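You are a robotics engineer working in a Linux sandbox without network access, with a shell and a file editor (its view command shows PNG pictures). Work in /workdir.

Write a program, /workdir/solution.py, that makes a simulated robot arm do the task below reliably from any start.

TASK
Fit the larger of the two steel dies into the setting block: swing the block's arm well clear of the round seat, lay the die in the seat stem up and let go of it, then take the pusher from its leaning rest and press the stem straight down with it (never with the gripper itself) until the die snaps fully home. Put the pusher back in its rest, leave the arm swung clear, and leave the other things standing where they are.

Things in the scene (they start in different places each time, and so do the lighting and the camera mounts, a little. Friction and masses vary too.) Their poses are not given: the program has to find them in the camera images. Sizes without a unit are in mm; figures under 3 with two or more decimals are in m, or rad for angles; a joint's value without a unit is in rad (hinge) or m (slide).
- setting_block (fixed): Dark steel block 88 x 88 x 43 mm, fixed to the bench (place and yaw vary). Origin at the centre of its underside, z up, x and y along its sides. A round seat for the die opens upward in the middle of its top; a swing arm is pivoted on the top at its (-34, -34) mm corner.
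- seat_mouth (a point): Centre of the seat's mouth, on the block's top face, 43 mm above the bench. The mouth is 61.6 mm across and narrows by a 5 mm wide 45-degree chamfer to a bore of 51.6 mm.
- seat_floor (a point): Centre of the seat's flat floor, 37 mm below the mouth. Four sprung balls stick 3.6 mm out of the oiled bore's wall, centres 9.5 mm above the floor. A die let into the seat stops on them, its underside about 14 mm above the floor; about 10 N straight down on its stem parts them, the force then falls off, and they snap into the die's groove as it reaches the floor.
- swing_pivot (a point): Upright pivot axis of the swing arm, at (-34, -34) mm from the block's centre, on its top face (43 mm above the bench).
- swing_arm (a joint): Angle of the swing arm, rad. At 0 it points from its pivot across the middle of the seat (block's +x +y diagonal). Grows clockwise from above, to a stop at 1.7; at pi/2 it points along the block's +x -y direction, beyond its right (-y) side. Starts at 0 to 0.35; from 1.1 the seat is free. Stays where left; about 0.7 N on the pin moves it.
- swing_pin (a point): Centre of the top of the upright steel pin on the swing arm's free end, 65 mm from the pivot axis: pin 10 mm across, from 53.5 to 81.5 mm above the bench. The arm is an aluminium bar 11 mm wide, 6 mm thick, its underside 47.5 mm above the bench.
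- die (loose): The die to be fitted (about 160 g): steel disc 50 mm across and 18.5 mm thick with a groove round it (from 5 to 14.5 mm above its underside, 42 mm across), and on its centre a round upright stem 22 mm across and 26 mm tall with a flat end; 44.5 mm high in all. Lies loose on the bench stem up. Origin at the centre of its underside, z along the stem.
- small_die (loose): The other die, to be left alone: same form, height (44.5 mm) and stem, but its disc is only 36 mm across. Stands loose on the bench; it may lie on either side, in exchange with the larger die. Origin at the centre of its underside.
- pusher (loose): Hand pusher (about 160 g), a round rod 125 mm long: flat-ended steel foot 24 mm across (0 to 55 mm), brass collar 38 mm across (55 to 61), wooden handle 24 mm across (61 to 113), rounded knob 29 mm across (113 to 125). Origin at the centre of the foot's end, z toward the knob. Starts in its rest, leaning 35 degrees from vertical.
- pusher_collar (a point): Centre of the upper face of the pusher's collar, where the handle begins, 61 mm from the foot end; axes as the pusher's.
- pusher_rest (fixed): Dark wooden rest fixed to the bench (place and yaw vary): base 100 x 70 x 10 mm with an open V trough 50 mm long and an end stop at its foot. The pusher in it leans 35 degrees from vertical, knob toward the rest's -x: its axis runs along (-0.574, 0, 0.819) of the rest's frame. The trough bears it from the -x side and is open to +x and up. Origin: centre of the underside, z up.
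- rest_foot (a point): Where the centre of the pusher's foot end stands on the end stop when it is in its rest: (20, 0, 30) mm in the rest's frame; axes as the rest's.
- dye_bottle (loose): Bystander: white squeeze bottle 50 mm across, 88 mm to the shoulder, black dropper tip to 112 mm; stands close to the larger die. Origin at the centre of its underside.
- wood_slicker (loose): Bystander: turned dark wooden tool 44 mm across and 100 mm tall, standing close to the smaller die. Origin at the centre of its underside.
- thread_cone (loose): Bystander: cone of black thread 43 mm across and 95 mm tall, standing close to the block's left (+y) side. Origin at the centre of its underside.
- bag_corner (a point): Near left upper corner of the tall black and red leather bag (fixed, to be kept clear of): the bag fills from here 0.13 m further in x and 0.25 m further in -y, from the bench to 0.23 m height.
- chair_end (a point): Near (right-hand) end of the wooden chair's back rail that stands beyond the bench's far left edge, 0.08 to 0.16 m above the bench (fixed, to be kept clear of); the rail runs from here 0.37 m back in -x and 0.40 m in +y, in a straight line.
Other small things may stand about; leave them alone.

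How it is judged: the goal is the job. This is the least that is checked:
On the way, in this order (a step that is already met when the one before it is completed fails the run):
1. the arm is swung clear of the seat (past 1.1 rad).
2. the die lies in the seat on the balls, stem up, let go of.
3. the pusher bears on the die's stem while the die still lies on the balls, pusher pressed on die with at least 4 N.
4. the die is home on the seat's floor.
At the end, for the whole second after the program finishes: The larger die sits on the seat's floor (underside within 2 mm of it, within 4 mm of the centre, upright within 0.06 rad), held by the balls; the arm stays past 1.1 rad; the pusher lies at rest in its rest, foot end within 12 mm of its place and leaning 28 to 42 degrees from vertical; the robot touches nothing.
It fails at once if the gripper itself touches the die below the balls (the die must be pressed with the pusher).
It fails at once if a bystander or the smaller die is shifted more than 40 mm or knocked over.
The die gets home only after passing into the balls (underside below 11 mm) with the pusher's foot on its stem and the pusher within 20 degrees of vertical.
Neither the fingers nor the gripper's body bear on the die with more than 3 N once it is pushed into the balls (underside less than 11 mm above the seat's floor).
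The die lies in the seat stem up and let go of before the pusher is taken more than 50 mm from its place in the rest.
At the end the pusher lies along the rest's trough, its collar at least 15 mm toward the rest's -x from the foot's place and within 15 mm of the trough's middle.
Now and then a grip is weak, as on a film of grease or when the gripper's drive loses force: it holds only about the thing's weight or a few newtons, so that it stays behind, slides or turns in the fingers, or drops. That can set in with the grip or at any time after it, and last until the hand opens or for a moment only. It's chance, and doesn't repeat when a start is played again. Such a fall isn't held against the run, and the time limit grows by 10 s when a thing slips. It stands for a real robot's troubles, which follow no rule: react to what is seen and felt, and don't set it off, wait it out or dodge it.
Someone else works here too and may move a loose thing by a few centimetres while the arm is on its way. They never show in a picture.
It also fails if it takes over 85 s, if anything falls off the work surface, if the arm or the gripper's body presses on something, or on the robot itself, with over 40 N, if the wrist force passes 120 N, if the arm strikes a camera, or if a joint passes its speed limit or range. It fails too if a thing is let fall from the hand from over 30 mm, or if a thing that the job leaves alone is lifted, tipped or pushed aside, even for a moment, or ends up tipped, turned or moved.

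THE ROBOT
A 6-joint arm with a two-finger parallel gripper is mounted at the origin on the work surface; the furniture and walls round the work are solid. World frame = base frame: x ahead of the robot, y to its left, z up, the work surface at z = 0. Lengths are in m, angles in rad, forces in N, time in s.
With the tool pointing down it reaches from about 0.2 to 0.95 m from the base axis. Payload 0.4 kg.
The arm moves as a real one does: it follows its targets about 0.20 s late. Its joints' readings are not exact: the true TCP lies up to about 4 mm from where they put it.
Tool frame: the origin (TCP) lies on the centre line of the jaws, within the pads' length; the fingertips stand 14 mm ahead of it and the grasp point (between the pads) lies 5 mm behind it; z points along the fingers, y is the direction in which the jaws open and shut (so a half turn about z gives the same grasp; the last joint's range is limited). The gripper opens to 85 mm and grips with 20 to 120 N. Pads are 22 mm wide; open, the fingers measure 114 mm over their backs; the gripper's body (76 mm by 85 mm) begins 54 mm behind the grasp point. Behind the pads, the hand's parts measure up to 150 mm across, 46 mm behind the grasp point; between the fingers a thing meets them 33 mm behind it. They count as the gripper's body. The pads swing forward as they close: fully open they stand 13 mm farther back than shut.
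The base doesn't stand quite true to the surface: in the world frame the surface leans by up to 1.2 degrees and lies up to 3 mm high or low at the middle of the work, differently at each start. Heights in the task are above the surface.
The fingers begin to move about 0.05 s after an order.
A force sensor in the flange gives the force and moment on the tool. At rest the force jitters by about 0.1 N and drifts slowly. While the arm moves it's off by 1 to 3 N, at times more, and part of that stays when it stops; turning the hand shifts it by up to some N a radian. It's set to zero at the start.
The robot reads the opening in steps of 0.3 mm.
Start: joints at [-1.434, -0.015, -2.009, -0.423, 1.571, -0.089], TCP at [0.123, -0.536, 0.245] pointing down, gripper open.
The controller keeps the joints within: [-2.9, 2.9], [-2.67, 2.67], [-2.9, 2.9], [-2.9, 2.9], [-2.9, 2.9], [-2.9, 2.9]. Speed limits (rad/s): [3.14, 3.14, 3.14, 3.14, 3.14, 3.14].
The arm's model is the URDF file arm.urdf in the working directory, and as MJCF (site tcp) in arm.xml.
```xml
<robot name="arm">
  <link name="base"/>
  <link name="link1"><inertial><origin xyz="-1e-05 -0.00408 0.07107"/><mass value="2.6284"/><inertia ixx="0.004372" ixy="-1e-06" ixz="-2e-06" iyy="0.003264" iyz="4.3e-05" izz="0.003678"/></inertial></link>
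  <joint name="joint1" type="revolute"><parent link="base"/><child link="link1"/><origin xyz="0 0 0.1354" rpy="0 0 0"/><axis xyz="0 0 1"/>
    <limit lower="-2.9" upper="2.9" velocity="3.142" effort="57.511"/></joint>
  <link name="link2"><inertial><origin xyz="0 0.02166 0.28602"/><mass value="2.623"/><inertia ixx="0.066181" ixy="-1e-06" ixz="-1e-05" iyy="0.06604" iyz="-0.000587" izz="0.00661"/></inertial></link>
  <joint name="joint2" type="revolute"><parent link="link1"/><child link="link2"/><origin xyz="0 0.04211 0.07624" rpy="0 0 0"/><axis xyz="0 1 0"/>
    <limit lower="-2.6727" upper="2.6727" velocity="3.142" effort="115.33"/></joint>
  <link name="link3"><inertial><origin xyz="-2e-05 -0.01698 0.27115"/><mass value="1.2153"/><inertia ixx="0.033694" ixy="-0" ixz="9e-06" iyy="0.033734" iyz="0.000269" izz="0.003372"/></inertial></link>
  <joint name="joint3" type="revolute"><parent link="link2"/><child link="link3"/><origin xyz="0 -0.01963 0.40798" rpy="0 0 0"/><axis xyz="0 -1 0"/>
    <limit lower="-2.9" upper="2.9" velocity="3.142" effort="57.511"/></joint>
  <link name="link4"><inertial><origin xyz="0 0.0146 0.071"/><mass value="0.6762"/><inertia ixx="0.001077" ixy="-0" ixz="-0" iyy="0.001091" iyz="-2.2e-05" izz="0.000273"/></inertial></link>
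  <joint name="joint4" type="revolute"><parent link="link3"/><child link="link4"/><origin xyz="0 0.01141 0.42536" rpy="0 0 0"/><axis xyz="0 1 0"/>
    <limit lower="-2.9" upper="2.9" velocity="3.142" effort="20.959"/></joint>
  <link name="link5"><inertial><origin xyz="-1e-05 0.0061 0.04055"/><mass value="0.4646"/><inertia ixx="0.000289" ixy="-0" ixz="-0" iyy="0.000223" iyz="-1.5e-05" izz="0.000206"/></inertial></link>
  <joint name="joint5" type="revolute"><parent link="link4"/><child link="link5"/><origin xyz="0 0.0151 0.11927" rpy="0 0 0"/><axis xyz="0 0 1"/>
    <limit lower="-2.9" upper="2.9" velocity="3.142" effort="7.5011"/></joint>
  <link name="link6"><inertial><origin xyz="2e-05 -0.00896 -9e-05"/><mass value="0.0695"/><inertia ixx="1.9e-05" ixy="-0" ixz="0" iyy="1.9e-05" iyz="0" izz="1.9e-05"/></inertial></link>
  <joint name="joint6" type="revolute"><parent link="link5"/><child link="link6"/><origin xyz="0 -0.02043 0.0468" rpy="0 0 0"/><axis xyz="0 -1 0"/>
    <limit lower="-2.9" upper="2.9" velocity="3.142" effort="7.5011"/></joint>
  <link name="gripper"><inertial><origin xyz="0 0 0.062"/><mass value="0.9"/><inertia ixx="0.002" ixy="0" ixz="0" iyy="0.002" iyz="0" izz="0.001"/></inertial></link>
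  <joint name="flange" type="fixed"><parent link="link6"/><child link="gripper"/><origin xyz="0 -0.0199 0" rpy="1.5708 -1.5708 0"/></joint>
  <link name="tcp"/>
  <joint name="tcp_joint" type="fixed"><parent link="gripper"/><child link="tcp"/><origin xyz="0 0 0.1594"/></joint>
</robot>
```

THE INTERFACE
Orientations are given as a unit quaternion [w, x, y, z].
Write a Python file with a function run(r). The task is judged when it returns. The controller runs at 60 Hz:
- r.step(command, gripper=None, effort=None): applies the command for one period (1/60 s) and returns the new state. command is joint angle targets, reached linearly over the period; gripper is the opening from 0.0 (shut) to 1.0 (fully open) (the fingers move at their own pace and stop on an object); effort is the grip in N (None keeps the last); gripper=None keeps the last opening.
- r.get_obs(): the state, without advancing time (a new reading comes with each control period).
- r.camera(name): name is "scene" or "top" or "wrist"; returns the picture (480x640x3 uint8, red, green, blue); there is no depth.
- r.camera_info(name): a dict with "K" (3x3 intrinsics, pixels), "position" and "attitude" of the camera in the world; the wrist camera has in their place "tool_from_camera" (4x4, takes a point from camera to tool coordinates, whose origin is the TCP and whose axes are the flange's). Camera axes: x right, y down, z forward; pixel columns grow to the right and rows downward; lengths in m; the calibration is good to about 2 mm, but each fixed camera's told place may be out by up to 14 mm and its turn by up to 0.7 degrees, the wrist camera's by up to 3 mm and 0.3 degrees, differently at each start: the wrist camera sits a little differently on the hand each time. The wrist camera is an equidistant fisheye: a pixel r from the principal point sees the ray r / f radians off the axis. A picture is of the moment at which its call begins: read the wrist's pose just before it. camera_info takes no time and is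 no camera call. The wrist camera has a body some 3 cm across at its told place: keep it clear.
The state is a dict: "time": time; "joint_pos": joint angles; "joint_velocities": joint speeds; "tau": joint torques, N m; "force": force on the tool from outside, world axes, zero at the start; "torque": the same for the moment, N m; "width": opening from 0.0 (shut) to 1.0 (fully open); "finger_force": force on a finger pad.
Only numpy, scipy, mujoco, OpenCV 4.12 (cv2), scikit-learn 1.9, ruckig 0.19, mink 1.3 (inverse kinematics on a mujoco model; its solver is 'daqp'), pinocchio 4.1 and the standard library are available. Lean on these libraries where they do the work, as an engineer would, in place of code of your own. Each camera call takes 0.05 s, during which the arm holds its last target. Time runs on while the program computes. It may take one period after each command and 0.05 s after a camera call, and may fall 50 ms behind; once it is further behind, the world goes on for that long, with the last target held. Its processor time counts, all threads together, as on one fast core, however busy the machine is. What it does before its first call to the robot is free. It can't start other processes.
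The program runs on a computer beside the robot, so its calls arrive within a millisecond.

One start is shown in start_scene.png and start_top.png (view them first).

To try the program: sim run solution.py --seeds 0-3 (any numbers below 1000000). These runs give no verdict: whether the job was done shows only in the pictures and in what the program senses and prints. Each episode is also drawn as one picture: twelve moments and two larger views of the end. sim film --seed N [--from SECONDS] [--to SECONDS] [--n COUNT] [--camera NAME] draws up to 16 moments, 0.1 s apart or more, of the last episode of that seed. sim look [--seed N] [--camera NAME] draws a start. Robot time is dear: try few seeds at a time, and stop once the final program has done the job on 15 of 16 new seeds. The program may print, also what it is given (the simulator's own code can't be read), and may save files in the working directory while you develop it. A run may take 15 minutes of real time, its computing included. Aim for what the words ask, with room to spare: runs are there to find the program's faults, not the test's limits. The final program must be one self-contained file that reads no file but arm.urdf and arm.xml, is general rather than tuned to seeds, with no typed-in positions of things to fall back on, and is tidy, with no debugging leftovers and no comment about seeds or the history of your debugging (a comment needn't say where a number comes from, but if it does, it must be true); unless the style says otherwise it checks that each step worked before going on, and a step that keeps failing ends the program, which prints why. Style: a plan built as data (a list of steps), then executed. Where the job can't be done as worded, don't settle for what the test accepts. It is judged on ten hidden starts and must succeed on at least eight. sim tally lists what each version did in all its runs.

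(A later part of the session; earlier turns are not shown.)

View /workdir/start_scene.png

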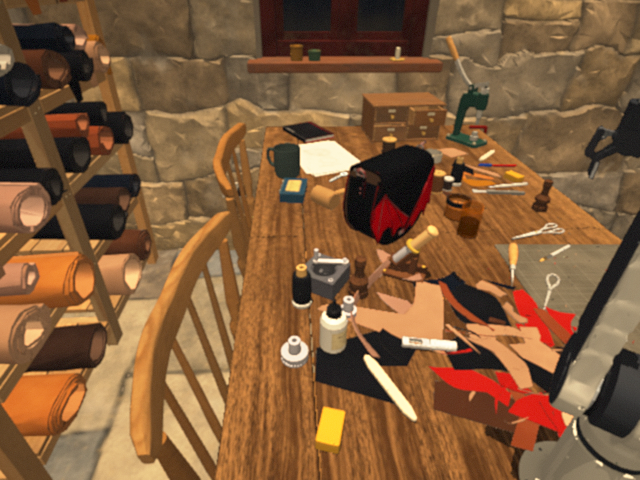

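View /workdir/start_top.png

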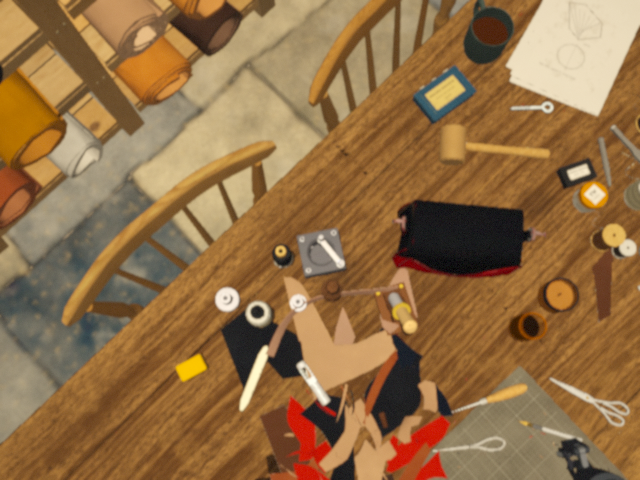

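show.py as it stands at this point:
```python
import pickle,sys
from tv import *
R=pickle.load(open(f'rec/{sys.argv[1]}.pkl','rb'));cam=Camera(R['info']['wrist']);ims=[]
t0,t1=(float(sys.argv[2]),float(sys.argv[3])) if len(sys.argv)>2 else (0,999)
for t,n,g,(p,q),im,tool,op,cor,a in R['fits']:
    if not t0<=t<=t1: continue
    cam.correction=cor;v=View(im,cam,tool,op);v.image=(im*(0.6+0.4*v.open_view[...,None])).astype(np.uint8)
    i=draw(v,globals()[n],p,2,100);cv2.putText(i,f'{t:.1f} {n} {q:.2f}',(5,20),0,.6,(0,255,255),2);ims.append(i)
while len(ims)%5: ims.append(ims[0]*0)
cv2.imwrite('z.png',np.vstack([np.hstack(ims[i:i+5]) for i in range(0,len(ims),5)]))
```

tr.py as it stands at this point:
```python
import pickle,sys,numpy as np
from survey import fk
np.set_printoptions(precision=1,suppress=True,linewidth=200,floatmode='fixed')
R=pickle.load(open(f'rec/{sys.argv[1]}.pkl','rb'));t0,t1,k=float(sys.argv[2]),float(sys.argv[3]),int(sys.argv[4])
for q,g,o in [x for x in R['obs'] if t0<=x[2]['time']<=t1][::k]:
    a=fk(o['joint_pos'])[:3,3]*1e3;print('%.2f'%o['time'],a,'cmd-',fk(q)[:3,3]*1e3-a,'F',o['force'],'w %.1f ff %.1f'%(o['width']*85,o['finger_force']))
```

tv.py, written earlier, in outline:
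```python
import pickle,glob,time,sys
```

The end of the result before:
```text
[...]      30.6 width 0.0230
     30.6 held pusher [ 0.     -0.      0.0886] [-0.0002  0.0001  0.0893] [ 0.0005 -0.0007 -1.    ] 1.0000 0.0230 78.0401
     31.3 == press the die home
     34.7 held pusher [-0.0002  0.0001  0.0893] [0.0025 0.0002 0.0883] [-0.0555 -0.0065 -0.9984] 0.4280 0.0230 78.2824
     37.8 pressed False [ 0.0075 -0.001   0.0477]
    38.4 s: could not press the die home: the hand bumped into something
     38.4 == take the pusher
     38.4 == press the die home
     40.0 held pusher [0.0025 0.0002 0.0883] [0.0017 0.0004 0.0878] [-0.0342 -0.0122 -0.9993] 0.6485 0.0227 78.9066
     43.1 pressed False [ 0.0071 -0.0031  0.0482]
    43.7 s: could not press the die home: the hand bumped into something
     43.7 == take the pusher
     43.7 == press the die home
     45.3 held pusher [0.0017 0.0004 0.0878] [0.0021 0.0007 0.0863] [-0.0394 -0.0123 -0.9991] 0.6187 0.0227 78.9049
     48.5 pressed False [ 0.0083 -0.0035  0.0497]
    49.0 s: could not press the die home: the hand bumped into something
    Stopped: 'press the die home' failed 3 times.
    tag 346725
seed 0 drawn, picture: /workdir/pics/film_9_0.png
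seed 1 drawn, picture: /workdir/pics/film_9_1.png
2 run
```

```bash
cd /workdir; python show.py 333787 18 41; cp z.png m.png; python show.py 346725 13 41; python tr.py 333787 20 23 8; python tr.py 333787 28.5 32 10; python tr.py 333787 35 38.6 5
```

View /workdir/m.png

View /workdir/z.png

```text
20.00 [ 567.1 -113.3   88.6] cmd- [-0.3  0.1 -3.8] F [ 7.8 -6.8 -0.7] w 19.7 ff 59.6
20.13 [ 567.0 -113.3   85.9] cmd- [-0.1  0.1 -4.5] F [ 7.7 -7.2 -0.9] w 19.7 ff 59.6
20.27 [ 566.9 -113.3   82.7] cmd- [ 0.0  0.0 -4.6] F [ 7.6 -7.7 -1.3] w 19.7 ff 59.6
20.40 [ 566.9 -113.3   79.4] cmd- [ 0.0  0.1 -4.6] F [ 7.4 -7.6 -0.8] w 19.7 ff 59.6
20.53 [ 566.9 -113.3   76.1] cmd- [ 0.0  0.1 -4.6] F [ 7.9 -7.6 -1.1] w 19.7 ff 59.6
20.67 [ 566.9 -113.3   72.8] cmd- [ 0.0  0.1 -4.6] F [ 8.0 -7.1 -1.8] w 19.7 ff 59.6
20.80 [ 566.8 -113.3   69.7] cmd- [ 0.1  0.0 -1.7] F [ 7.3 -7.3 -1.0] w 19.7 ff 59.6
20.93 [ 566.8 -113.3   68.4] cmd- [ 0.1  0.1 -0.4] F [ 7.1 -7.4 -1.5] w 19.7 ff 59.6
21.07 [ 566.9 -113.3   68.1] cmd- [-0.0  0.1 -0.2] F [ 7.2 -7.2 -1.1] w 19.7 ff 59.6
21.20 [ 566.9 -113.3   68.0] cmd- [-0.0  0.1 -0.7] F [ 7.2 -7.1 -0.9] w 19.7 ff 59.6
21.33 [ 566.9 -113.3   67.6] cmd- [-0.0  0.1 -1.3] F [ 7.5 -7.0 -0.9] w 19.7 ff 59.6
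21.47 [ 566.9 -113.3   66.6] cmd- [ 0.0  0.1 -1.5] F [ 7.1 -7.1 -1.2] w 19.7 ff 59.6
21.60 [ 566.8 -113.3   65.6] cmd- [ 0.0  0.1 -1.5] F [ 7.8 -7.0 -1.3] w 19.7 ff 59.6
21.73 [ 566.8 -113.3   64.5] cmd- [ 0.0  0.1 -1.5] F [ 7.6 -6.8 -1.6] w 19.7 ff 59.6
21.87 [ 566.9 -113.3   63.5] cmd- [ 0.0  0.1 -1.5] F [ 7.8 -6.9 -0.7] w 19.7 ff 59.6
22.00 [ 566.9 -113.3   62.4] cmd- [ 0.0  0.1 -1.5] F [ 7.2 -6.8 -0.8] w 19.7 ff 59.6
22.13 [ 566.9 -113.3   61.3] cmd- [ 0.0  0.1 -1.5] F [ 7.5 -7.1 -1.1] w 19.7 ff 59.6
22.27 [ 566.9 -113.3   60.3] cmd- [-0.0  0.1 -0.8] F [ 7.4 -6.8 -1.0] w 19.7 ff 59.6
22.40 [ 566.9 -113.3   59.7] cmd- [ 0.0  0.1 -0.2] F [ 7.4 -6.6 -1.1] w 19.7 ff 59.6
22.53 [ 566.9 -113.3   59.5] cmd- [-0.0  0.1 -0.1] F [ 7.7 -6.7 -1.1] w 19.7 ff 59.6
22.67 [ 567.0 -113.4   59.7] cmd- [-0.2  0.2 -0.2] F [ 7.3 -7.1  0.1] w 32.8 ff 0.0
22.80 [ 567.1 -113.4   59.8] cmd- [-0.2  0.2 -0.3] F [ 7.8 -6.8  0.1] w 38.0 ff 0.0
22.93 [ 567.0 -113.4   59.7] cmd- [-0.2  0.2  8.4] F [ 7.4 -6.7 -0.2] w 38.0 ff 0.0
28.50 [ 404.8 -289.0  116.7] cmd- [  7.3   4.6 -10.8] F [-10.7  -9.8  -4.8] w 55.0 ff 0.0
28.67 [ 410.5 -285.1  108.0] cmd- [ 1.7  0.7 -2.2] F [-9.1 -8.7 -4.9] w 55.0 ff 0.0
28.83 [ 411.9 -284.5  106.2] cmd- [ 0.3  0.1 -0.4] F [-9.8 -8.6 -5.0] w 55.0 ff 0.0
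29.00 [ 412.2 -284.4  105.9] cmd- [ 0.6  0.4 -1.1] F [-9.5 -8.8 -4.4] w 55.0 ff 0.0
29.17 [ 412.7 -284.0  104.9] cmd- [ 0.9  0.5 -1.4] F [-9.6 -9.5 -4.7] w 55.0 ff 0.0
29.33 [ 413.5 -283.5  103.6] cmd- [ 1.0  0.4 -1.4] F [-9.7 -9.1 -4.3] w 55.0 ff 0.0
29.50 [ 414.3 -283.0  102.1] cmd- [ 1.1  0.4 -1.4] F [-10.0  -8.7  -4.7] w 55.0 ff 0.0
29.67 [ 415.1 -282.4  100.7] cmd- [ 1.1  0.3 -1.3] F [-9.8 -9.1 -5.5] w 55.0 ff 0.0
29.83 [ 415.9 -281.9   99.3] cmd- [ 1.2  0.2 -1.2] F [-9.7 -8.6 -4.9] w 55.0 ff 0.0
30.00 [ 416.7 -281.4   97.9] cmd- [ 1.2  0.1 -1.2] F [-9.8 -8.8 -5.0] w 55.0 ff 0.0
30.17 [ 417.4 -280.8   96.4] cmd- [ 1.3  0.0 -1.1] F [-9.3 -9.1 -4.4] w 55.0 ff 0.0
30.33 [ 418.2 -280.2   94.9] cmd- [ 1.1 -0.2 -0.5] F [-9.7 -9.1 -4.5] w 55.0 ff 0.0
30.50 [ 418.9 -280.2   94.3] cmd- [ 0.4 -0.2  0.1] F [-9.2 -9.0 -4.8] w 55.0 ff 0.0
30.67 [ 419.2 -280.3   94.3] cmd- [-0.3 -0.3  0.6] F [-9.4 -9.1 -4.5] w 55.0 ff 0.0
30.83 [ 418.6 -280.5   95.2] cmd- [-3.3 -2.1  5.7] F [-8.6 -8.6 -4.8] w 55.0 ff 0.0
31.00 [ 416.5 -282.1   99.3] cmd- [-1.3 -0.6  1.6] F [-9.6 -9.1 -5.0] w 55.0 ff 0.0
31.17 [ 415.8 -282.7  100.7] cmd- [-0.6  0.0  0.2] F [-9.3 -9.0 -5.3] w 53.6 ff 0.0
31.33 [ 415.6 -283.0  101.1] cmd- [-0.4  0.3 -0.2] F [-8.9 -8.9 -5.3] w 29.3 ff 0.0
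31.55 [ 415.7 -282.9  101.5] cmd- [-0.4  0.2 -0.5] F [-10.6  -7.5  -3.8] w 22.7 ff 78.0
31.72 [ 415.3 -282.7  101.5] cmd- [-0.0  0.1  7.2] F [-9.0 -7.6 -7.4] w 22.7 ff 78.1
31.88 [ 414.3 -281.9  107.6] cmd- [ 0.9 -0.8 17.4] F [-9.5 -8.8 -7.7] w 22.7 ff 78.2
35.00 [ 568.0 -113.4  178.9] cmd- [  0.1   0.1 -10.3] F [-10.8  -5.4  -1.6] w 22.7 ff 78.3
35.08 [ 568.0 -113.4  174.7] cmd- [  0.2   0.1 -10.8] F [-9.8 -6.3 -1.4] w 22.7 ff 78.3
35.17 [ 568.0 -113.3  169.6] cmd- [ 0.3  0.0 -7.9] F [-10.8  -5.5  -1.4] w 22.7 ff 78.3
35.25 [ 567.9 -113.2  165.4] cmd- [ 0.4 -0.1 -3.7] F [-11.1  -6.0  -0.7] w 22.7 ff 78.3
35.33 [ 568.0 -113.2  163.1] cmd- [ 0.3 -0.1 -1.4] F [-11.0  -5.5  -1.2] w 22.7 ff 78.3
35.42 [ 568.2 -113.3  162.3] cmd- [ 0.1 -0.0 -0.6] F [-10.9  -5.8  -1.5] w 22.7 ff 78.3
35.50 [ 568.3 -113.3  162.0] cmd- [-0.0  0.0 -0.6] F [-10.8  -5.8  -1.1] w 22.7 ff 78.3
35.58 [ 568.4 -113.3  161.9] cmd- [-0.1  0.0 -1.7] F [-10.6  -6.0  -1.1] w 22.7 ff 78.3
35.67 [ 568.4 -113.3  161.4] cmd- [-0.1  0.0 -2.4] F [-10.6  -5.7  -1.1] w 22.7 ff 78.3
35.75 [ 568.4 -113.3  160.4] cmd- [-0.1  0.0 -2.7] F [-10.9  -5.4  -1.4] w 22.7 ff 78.3
35.83 [ 568.3 -113.3  159.2] cmd- [-0.0  0.0 -2.8] F [-11.4  -5.1  -1.1] w 22.7 ff 78.3
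35.92 [ 568.3 -113.3  158.0] cmd- [-0.0  0.0 -2.8] F [-11.2  -5.6  -0.7] w 22.7 ff 78.3
36.00 [ 568.3 -113.3  156.7] cmd- [-0.0  0.0 -2.8] F [-10.8  -5.5  -0.3] w 22.7 ff 78.3
36.08 [ 568.3 -113.3  155.5] cmd- [-0.0  0.0 -2.8] F [-10.8  -5.2  -0.4] w 22.7 ff 78.3
36.17 [ 568.3 -113.3  154.2] cmd- [-0.0  0.0 -2.8] F [-10.4  -5.3  -0.8] w 22.7 ff 78.3
36.25 [ 568.8 -113.4  153.8] cmd- [-0.6  0.2 -3.6] F [-11.0  -4.9   2.2] w 22.7 ff 78.4
36.33 [ 569.5 -113.6  153.6] cmd- [-1.2  0.3 -4.7] F [-12.0  -4.7   5.0] w 22.7 ff 78.7
36.42 [ 570.1 -113.8  153.4] cmd- [-1.8  0.5 -5.7] F [-13.1  -4.2   7.6] w 22.7 ff 79.0
36.50 [ 570.8 -113.9  153.2] cmd- [-2.5  0.6 -6.8] F [-12.7  -4.3   9.2] w 22.7 ff 79.1
36.58 [ 571.4 -113.9  152.7] cmd- [-3.1  0.7 -7.5] F [-11.4  -4.3   9.5] w 22.7 ff 79.2
36.67 [ 571.8 -113.7  151.7] cmd- [-3.5  0.4 -7.7] F [-8.9 -4.4  6.1] w 22.7 ff 79.1
36.75 [ 571.2 -113.6  149.6] cmd- [-2.9  0.3 -6.9] F [-10.4  -4.6   2.9] w 22.7 ff 78.9
36.83 [ 568.3 -113.2  144.4] cmd- [ 0.0 -0.1 -2.9] F [-10.8  -5.5  -1.3] w 22.7 ff 78.7
36.92 [ 567.2 -112.7  141.5] cmd- [ 1.0 -0.6 -1.3] F [-9.9 -4.9 -1.6] w 22.7 ff 78.3
37.00 [ 567.6 -112.8  140.6] cmd- [ 0.7 -0.5 -1.6] F [-10.0  -5.1  -1.1] w 22.7 ff 78.3
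37.08 [ 568.3 -113.0  140.4] cmd- [-0.1 -0.3 -2.7] F [-11.3  -5.5   1.6] w 22.7 ff 78.4
37.17 [ 569.1 -113.2  140.4] cmd- [-0.8 -0.1 -3.9] F [-12.0  -5.1   4.7] w 22.7 ff 78.7
37.25 [ 569.8 -113.4  140.3] cmd- [-1.6  0.1 -5.1] F [-12.7  -5.4   8.1] w 22.7 ff 79.1
37.33 [ 570.6 -113.6  140.3] cmd- [-2.3  0.3 -6.3] F [-13.0  -5.0  10.5] w 22.7 ff 79.4
37.42 [ 571.4 -113.8  140.3] cmd- [-3.1  0.6 -7.6] F [-13.4  -4.9  12.9] w 22.7 ff 79.6
37.50 [ 572.1 -114.0  140.2] cmd- [-3.9  0.8 -8.5] F [-13.8  -5.3  15.4] w 22.7 ff 79.9
37.58 [ 572.9 -114.3  140.2] cmd- [-4.6  1.0 -8.5] F [-14.6  -4.8  17.4] w 22.7 ff 80.1
37.67 [ 573.3 -114.4  140.2] cmd- [-5.0  1.1 -8.5] F [-14.9  -4.8  18.7] w 22.7 ff 80.2
37.75 [ 573.5 -114.4  140.2] cmd- [-5.2  1.2 -8.5] F [-15.0  -5.0  19.0] w 22.7 ff 80.3
37.83 [ 573.5 -114.5  140.2] cmd- [-5.3  1.2 -8.5] F [-15.2  -4.6  19.3] w 22.7 ff 80.3
37.92 [ 573.6 -114.5  140.2] cmd- [-5.3  1.2 -4.1] F [-15.6  -4.6  19.3] w 22.7 ff 80.3
38.00 [ 573.3 -114.4  140.2] cmd- [-5.0  1.2  7.6] F [-12.3  -5.2  16.0] w 22.7 ff 80.1
38.08 [ 570.4 -113.8  140.4] cmd- [ 0.9 -0.2 -0.0] F [-9.4 -6.3  3.1] w 22.7 ff 78.8
38.17 [ 567.7 -112.7  141.3] cmd- [ 3.6 -1.2 -0.9] F [-9.8 -5.8  0.0] w 22.7 ff 78.4
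38.25 [ 568.4 -113.8  141.1] cmd- [ 2.9 -0.2 -0.7] F [-10.7  -6.5  -1.2] w 22.7 ff 78.4
38.33 [ 569.7 -113.7  140.7] cmd- [ 1.6 -0.3 -0.3] F [-10.0  -5.4  -1.8] w 22.7 ff 78.4
38.42 [ 570.6 -113.4  140.5] cmd- [ 0.8 -0.6  1.1] F [-10.9  -5.7  -0.8] w 22.7 ff 78.4
38.50 [ 570.8 -113.4  140.5] cmd- [ 0.5 -0.6  8.3] F [-10.6  -5.5  -1.3] w 22.7 ff 78.4
38.58 [ 570.1 -113.2  140.8] cmd- [ 1.2 -0.7 20.7] F [-11.0  -5.4  -2.8] w 22.7 ff 78.4
```

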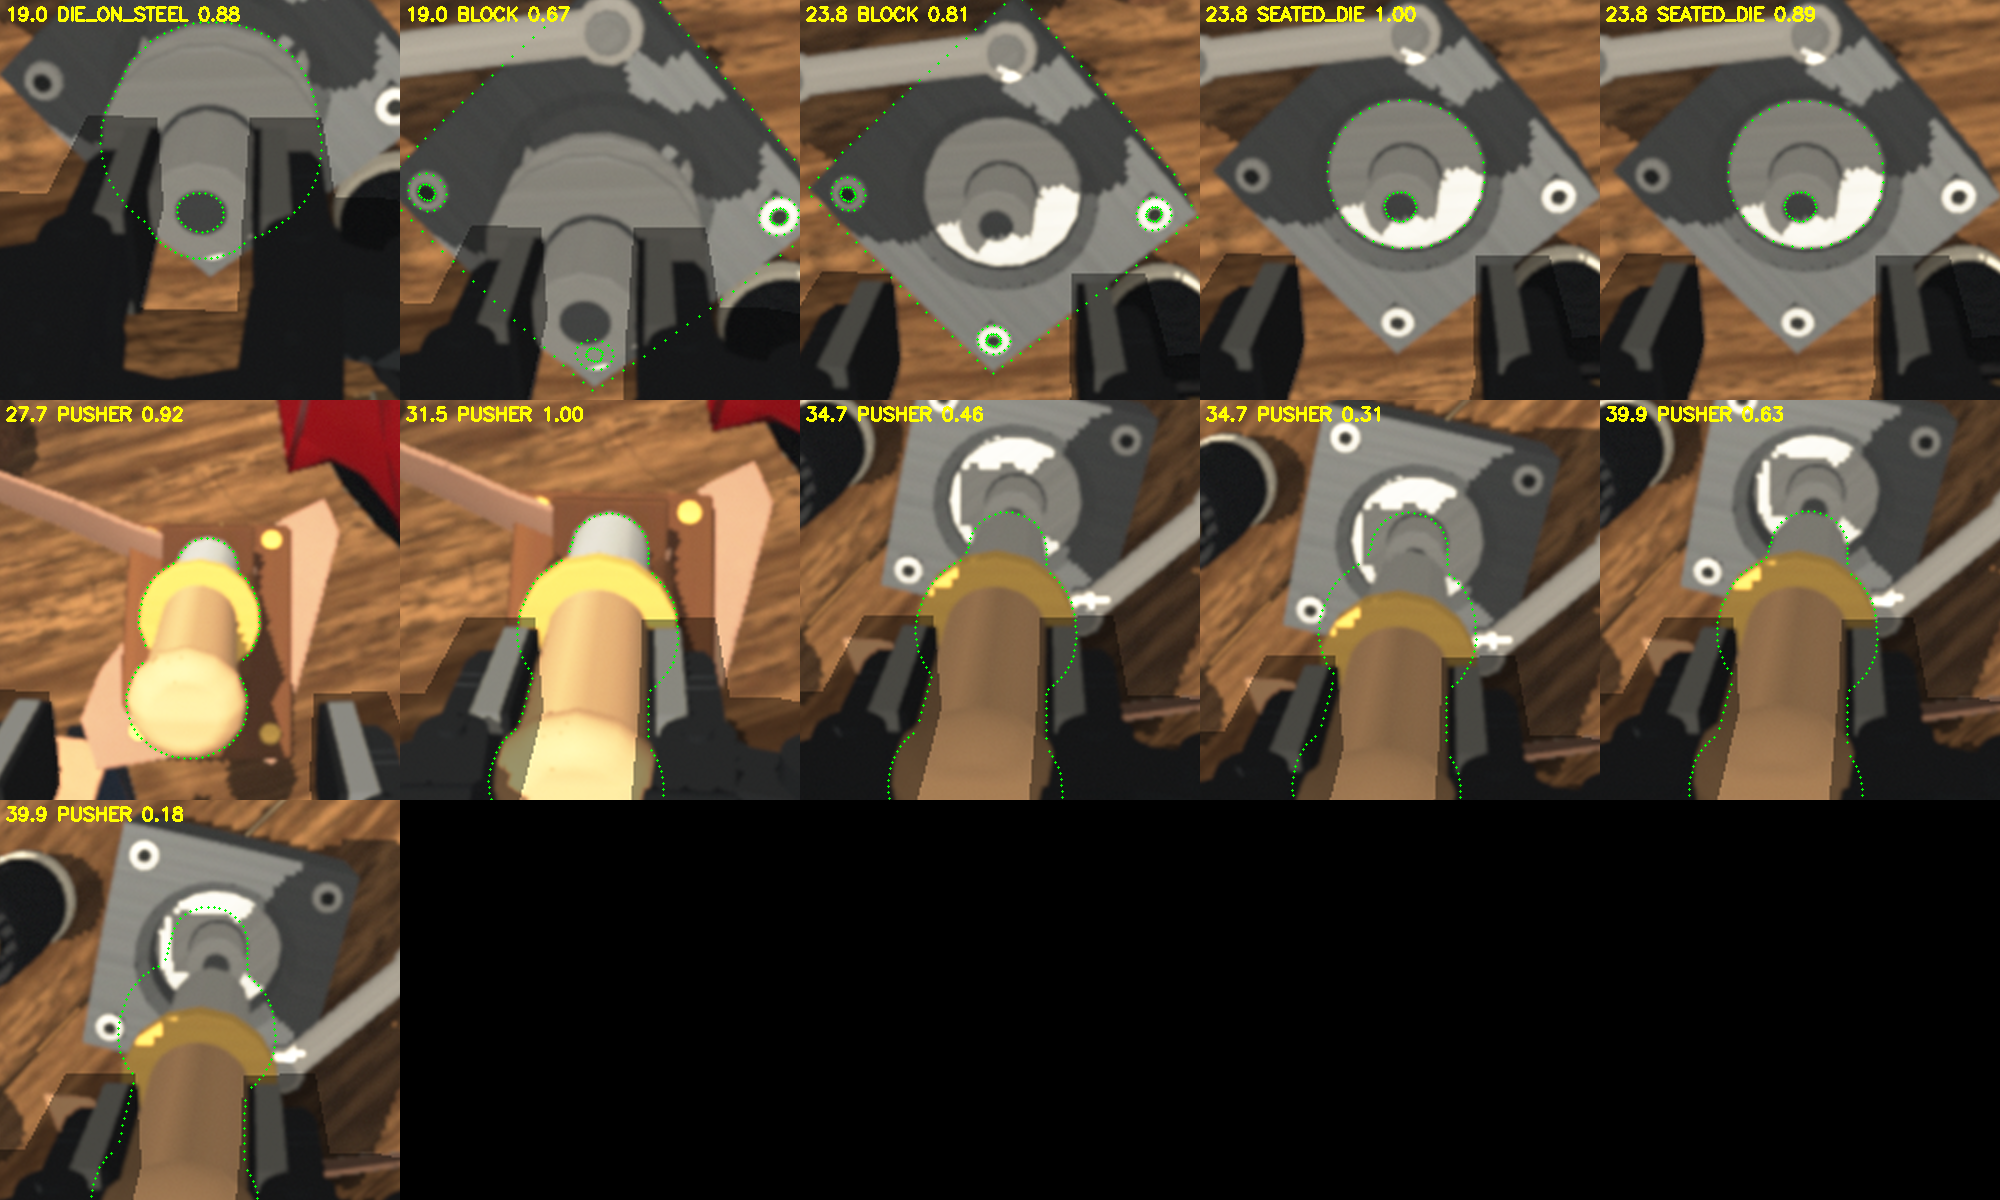

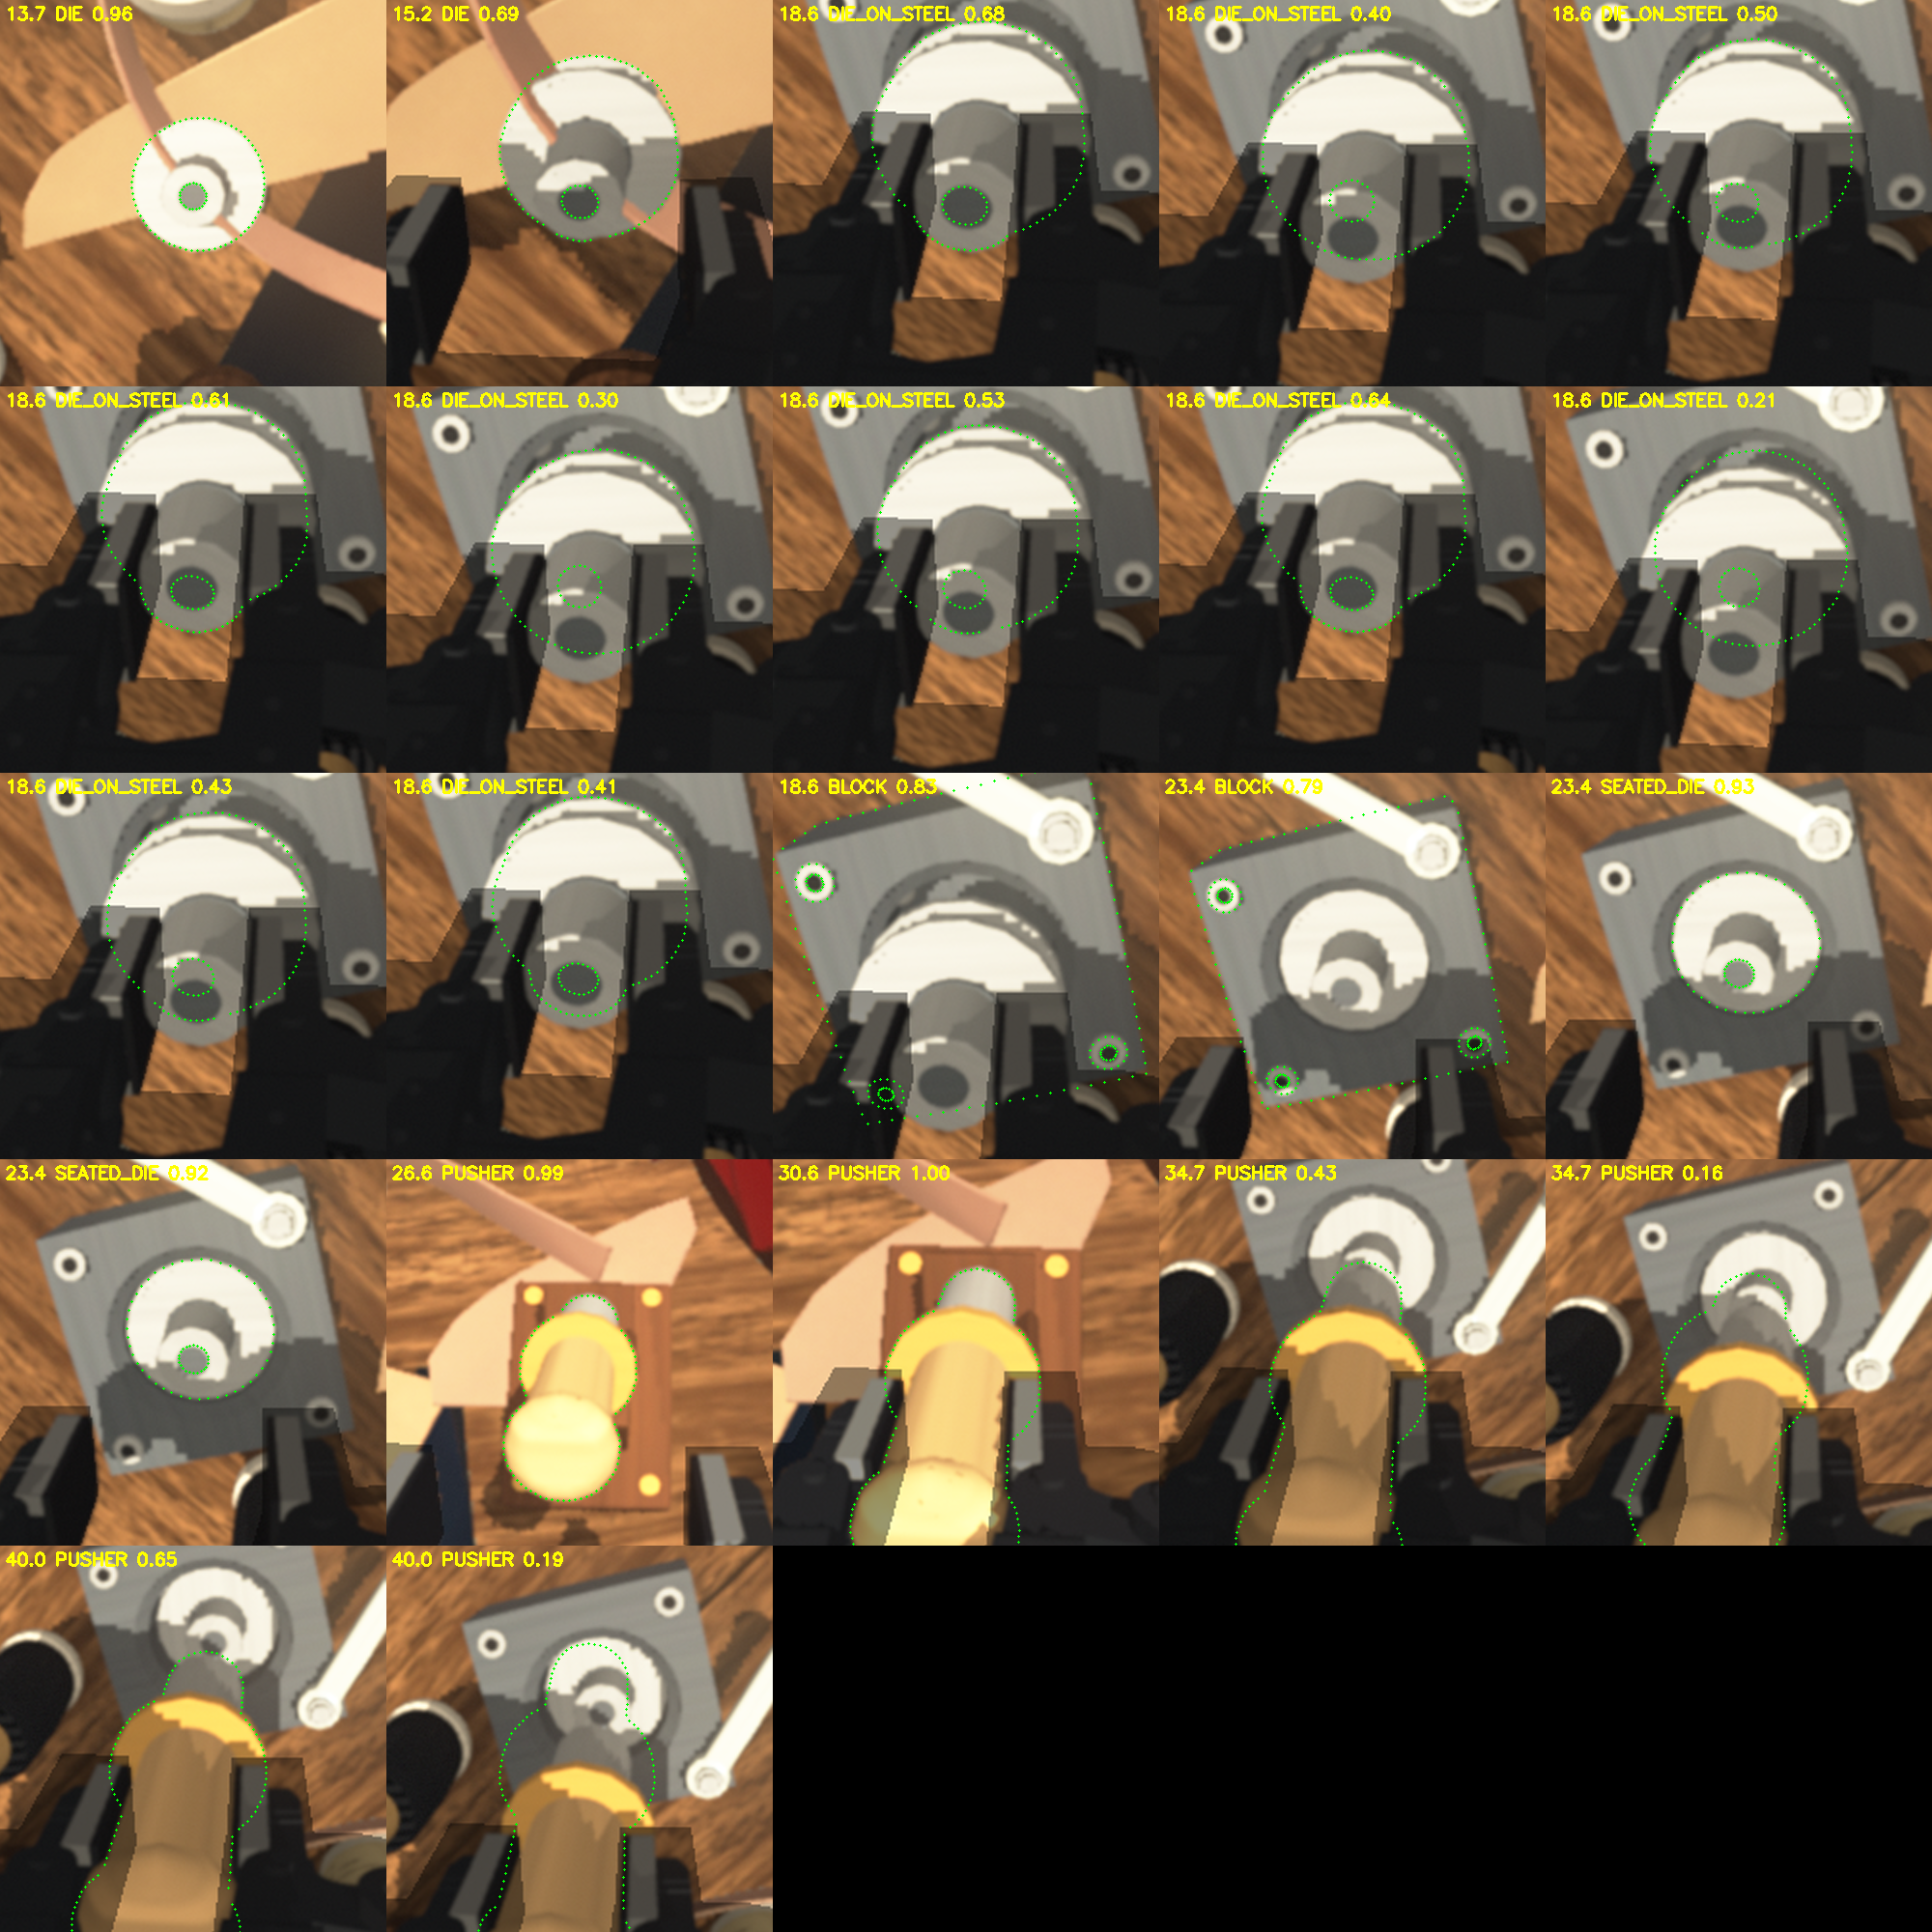

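```bash
cd /workdir; cat > tb.py <<'E'
from tv import *
from scipy.optimize import least_squares
# residual study: per-view pose + shared shape biases
views=[]
for f in glob.glob('rec/*'):
    R=pickle.load(open(f,'rb'));cam=Camera(R['info']['wrist'])
    for t,n,g,(p,q),im,tool,op,cor,a in R['fits']:
        if n=='BLOCK' and q>.78: views.append((View(im,cam,tool,op),cor,p))
for f in sorted(glob.glob('data/s*')):
    o=pickle.load(open(f,'rb'));wc=Camera(o['wi']);V=[View(i,wc,T) for T,i in o['views']]
    b=find_block([V[2]],np.array([.55,-.1,0]),.08,2*MM)
    for k in (1,2,3,4,5,6): views.append((V[k],np.zeros(6),fit(BLOCK,b,[V[k]],spread_of(10,3,.01,.1))[0]))
M=[]
for v,c,p in views:
    v.camera.correction=c;M.append((match_edges(Shape(BLOCK.parts),p,v,2),match_edges(Shape([],BLOCK.marks),p,v,2)))
def res(x):
    d,h,s,r1,r2=x[:5];out=[]
    for i,((v,c,p),(a,b)) in enumerate(zip(views,M)):
        y=x[5+6*i:11+6*i];P=moved(p,y[:3]*MM,y[3:]*.01)
        out.append(a[3]*(((v.project(apply(P,a[0]),c)-a[2])*a[1]).sum(1)+d))
        q=b[0].copy();ce=np.sign(q[:,:2])*.034;rad=np.linalg.norm(q[:,:2]-ce,axis=1,keepdims=True)
        q[:,:2]=ce*(1+s/34)+(q[:,:2]-ce)*(1+np.where(rad>.004,r1,r2)*MM/rad);q[:,2]+=h*MM
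        out.append(b[3]*((v.project(apply(P,q),c)-b[2])*b[1]).sum(1));out.append(y[3:5]*.5)
    return np.concatenate(out)
x=least_squares(res,np.zeros(5+6*len(views)),loss='soft_l1',f_scale=.4,max_nfev=8).x
print('edge px, screw h, screw pos, r1, r2',x[:5]);print('dz',x[7::6].round(1))
E
python tb.py
```

```text
edge px, screw h, screw pos, r1, r2 [-0.2084  2.7187 -0.1246 -0.0295 -0.4395]
dz [ 1.2 -0.4 -0.5 -1.7 -0.8  1.1 -0.6 -0.5 -1.5 -1.8  0.2 -1.2 -0.1  0.  -0.5 -3.2 -0.1 -0.7 -0.8 -0.1  0.  -1.6  0.4 -1.4 -0.4 -0.   0.5 -3.1 -0.2 -1.3 -0.7
 -0.3 -0.3]
```

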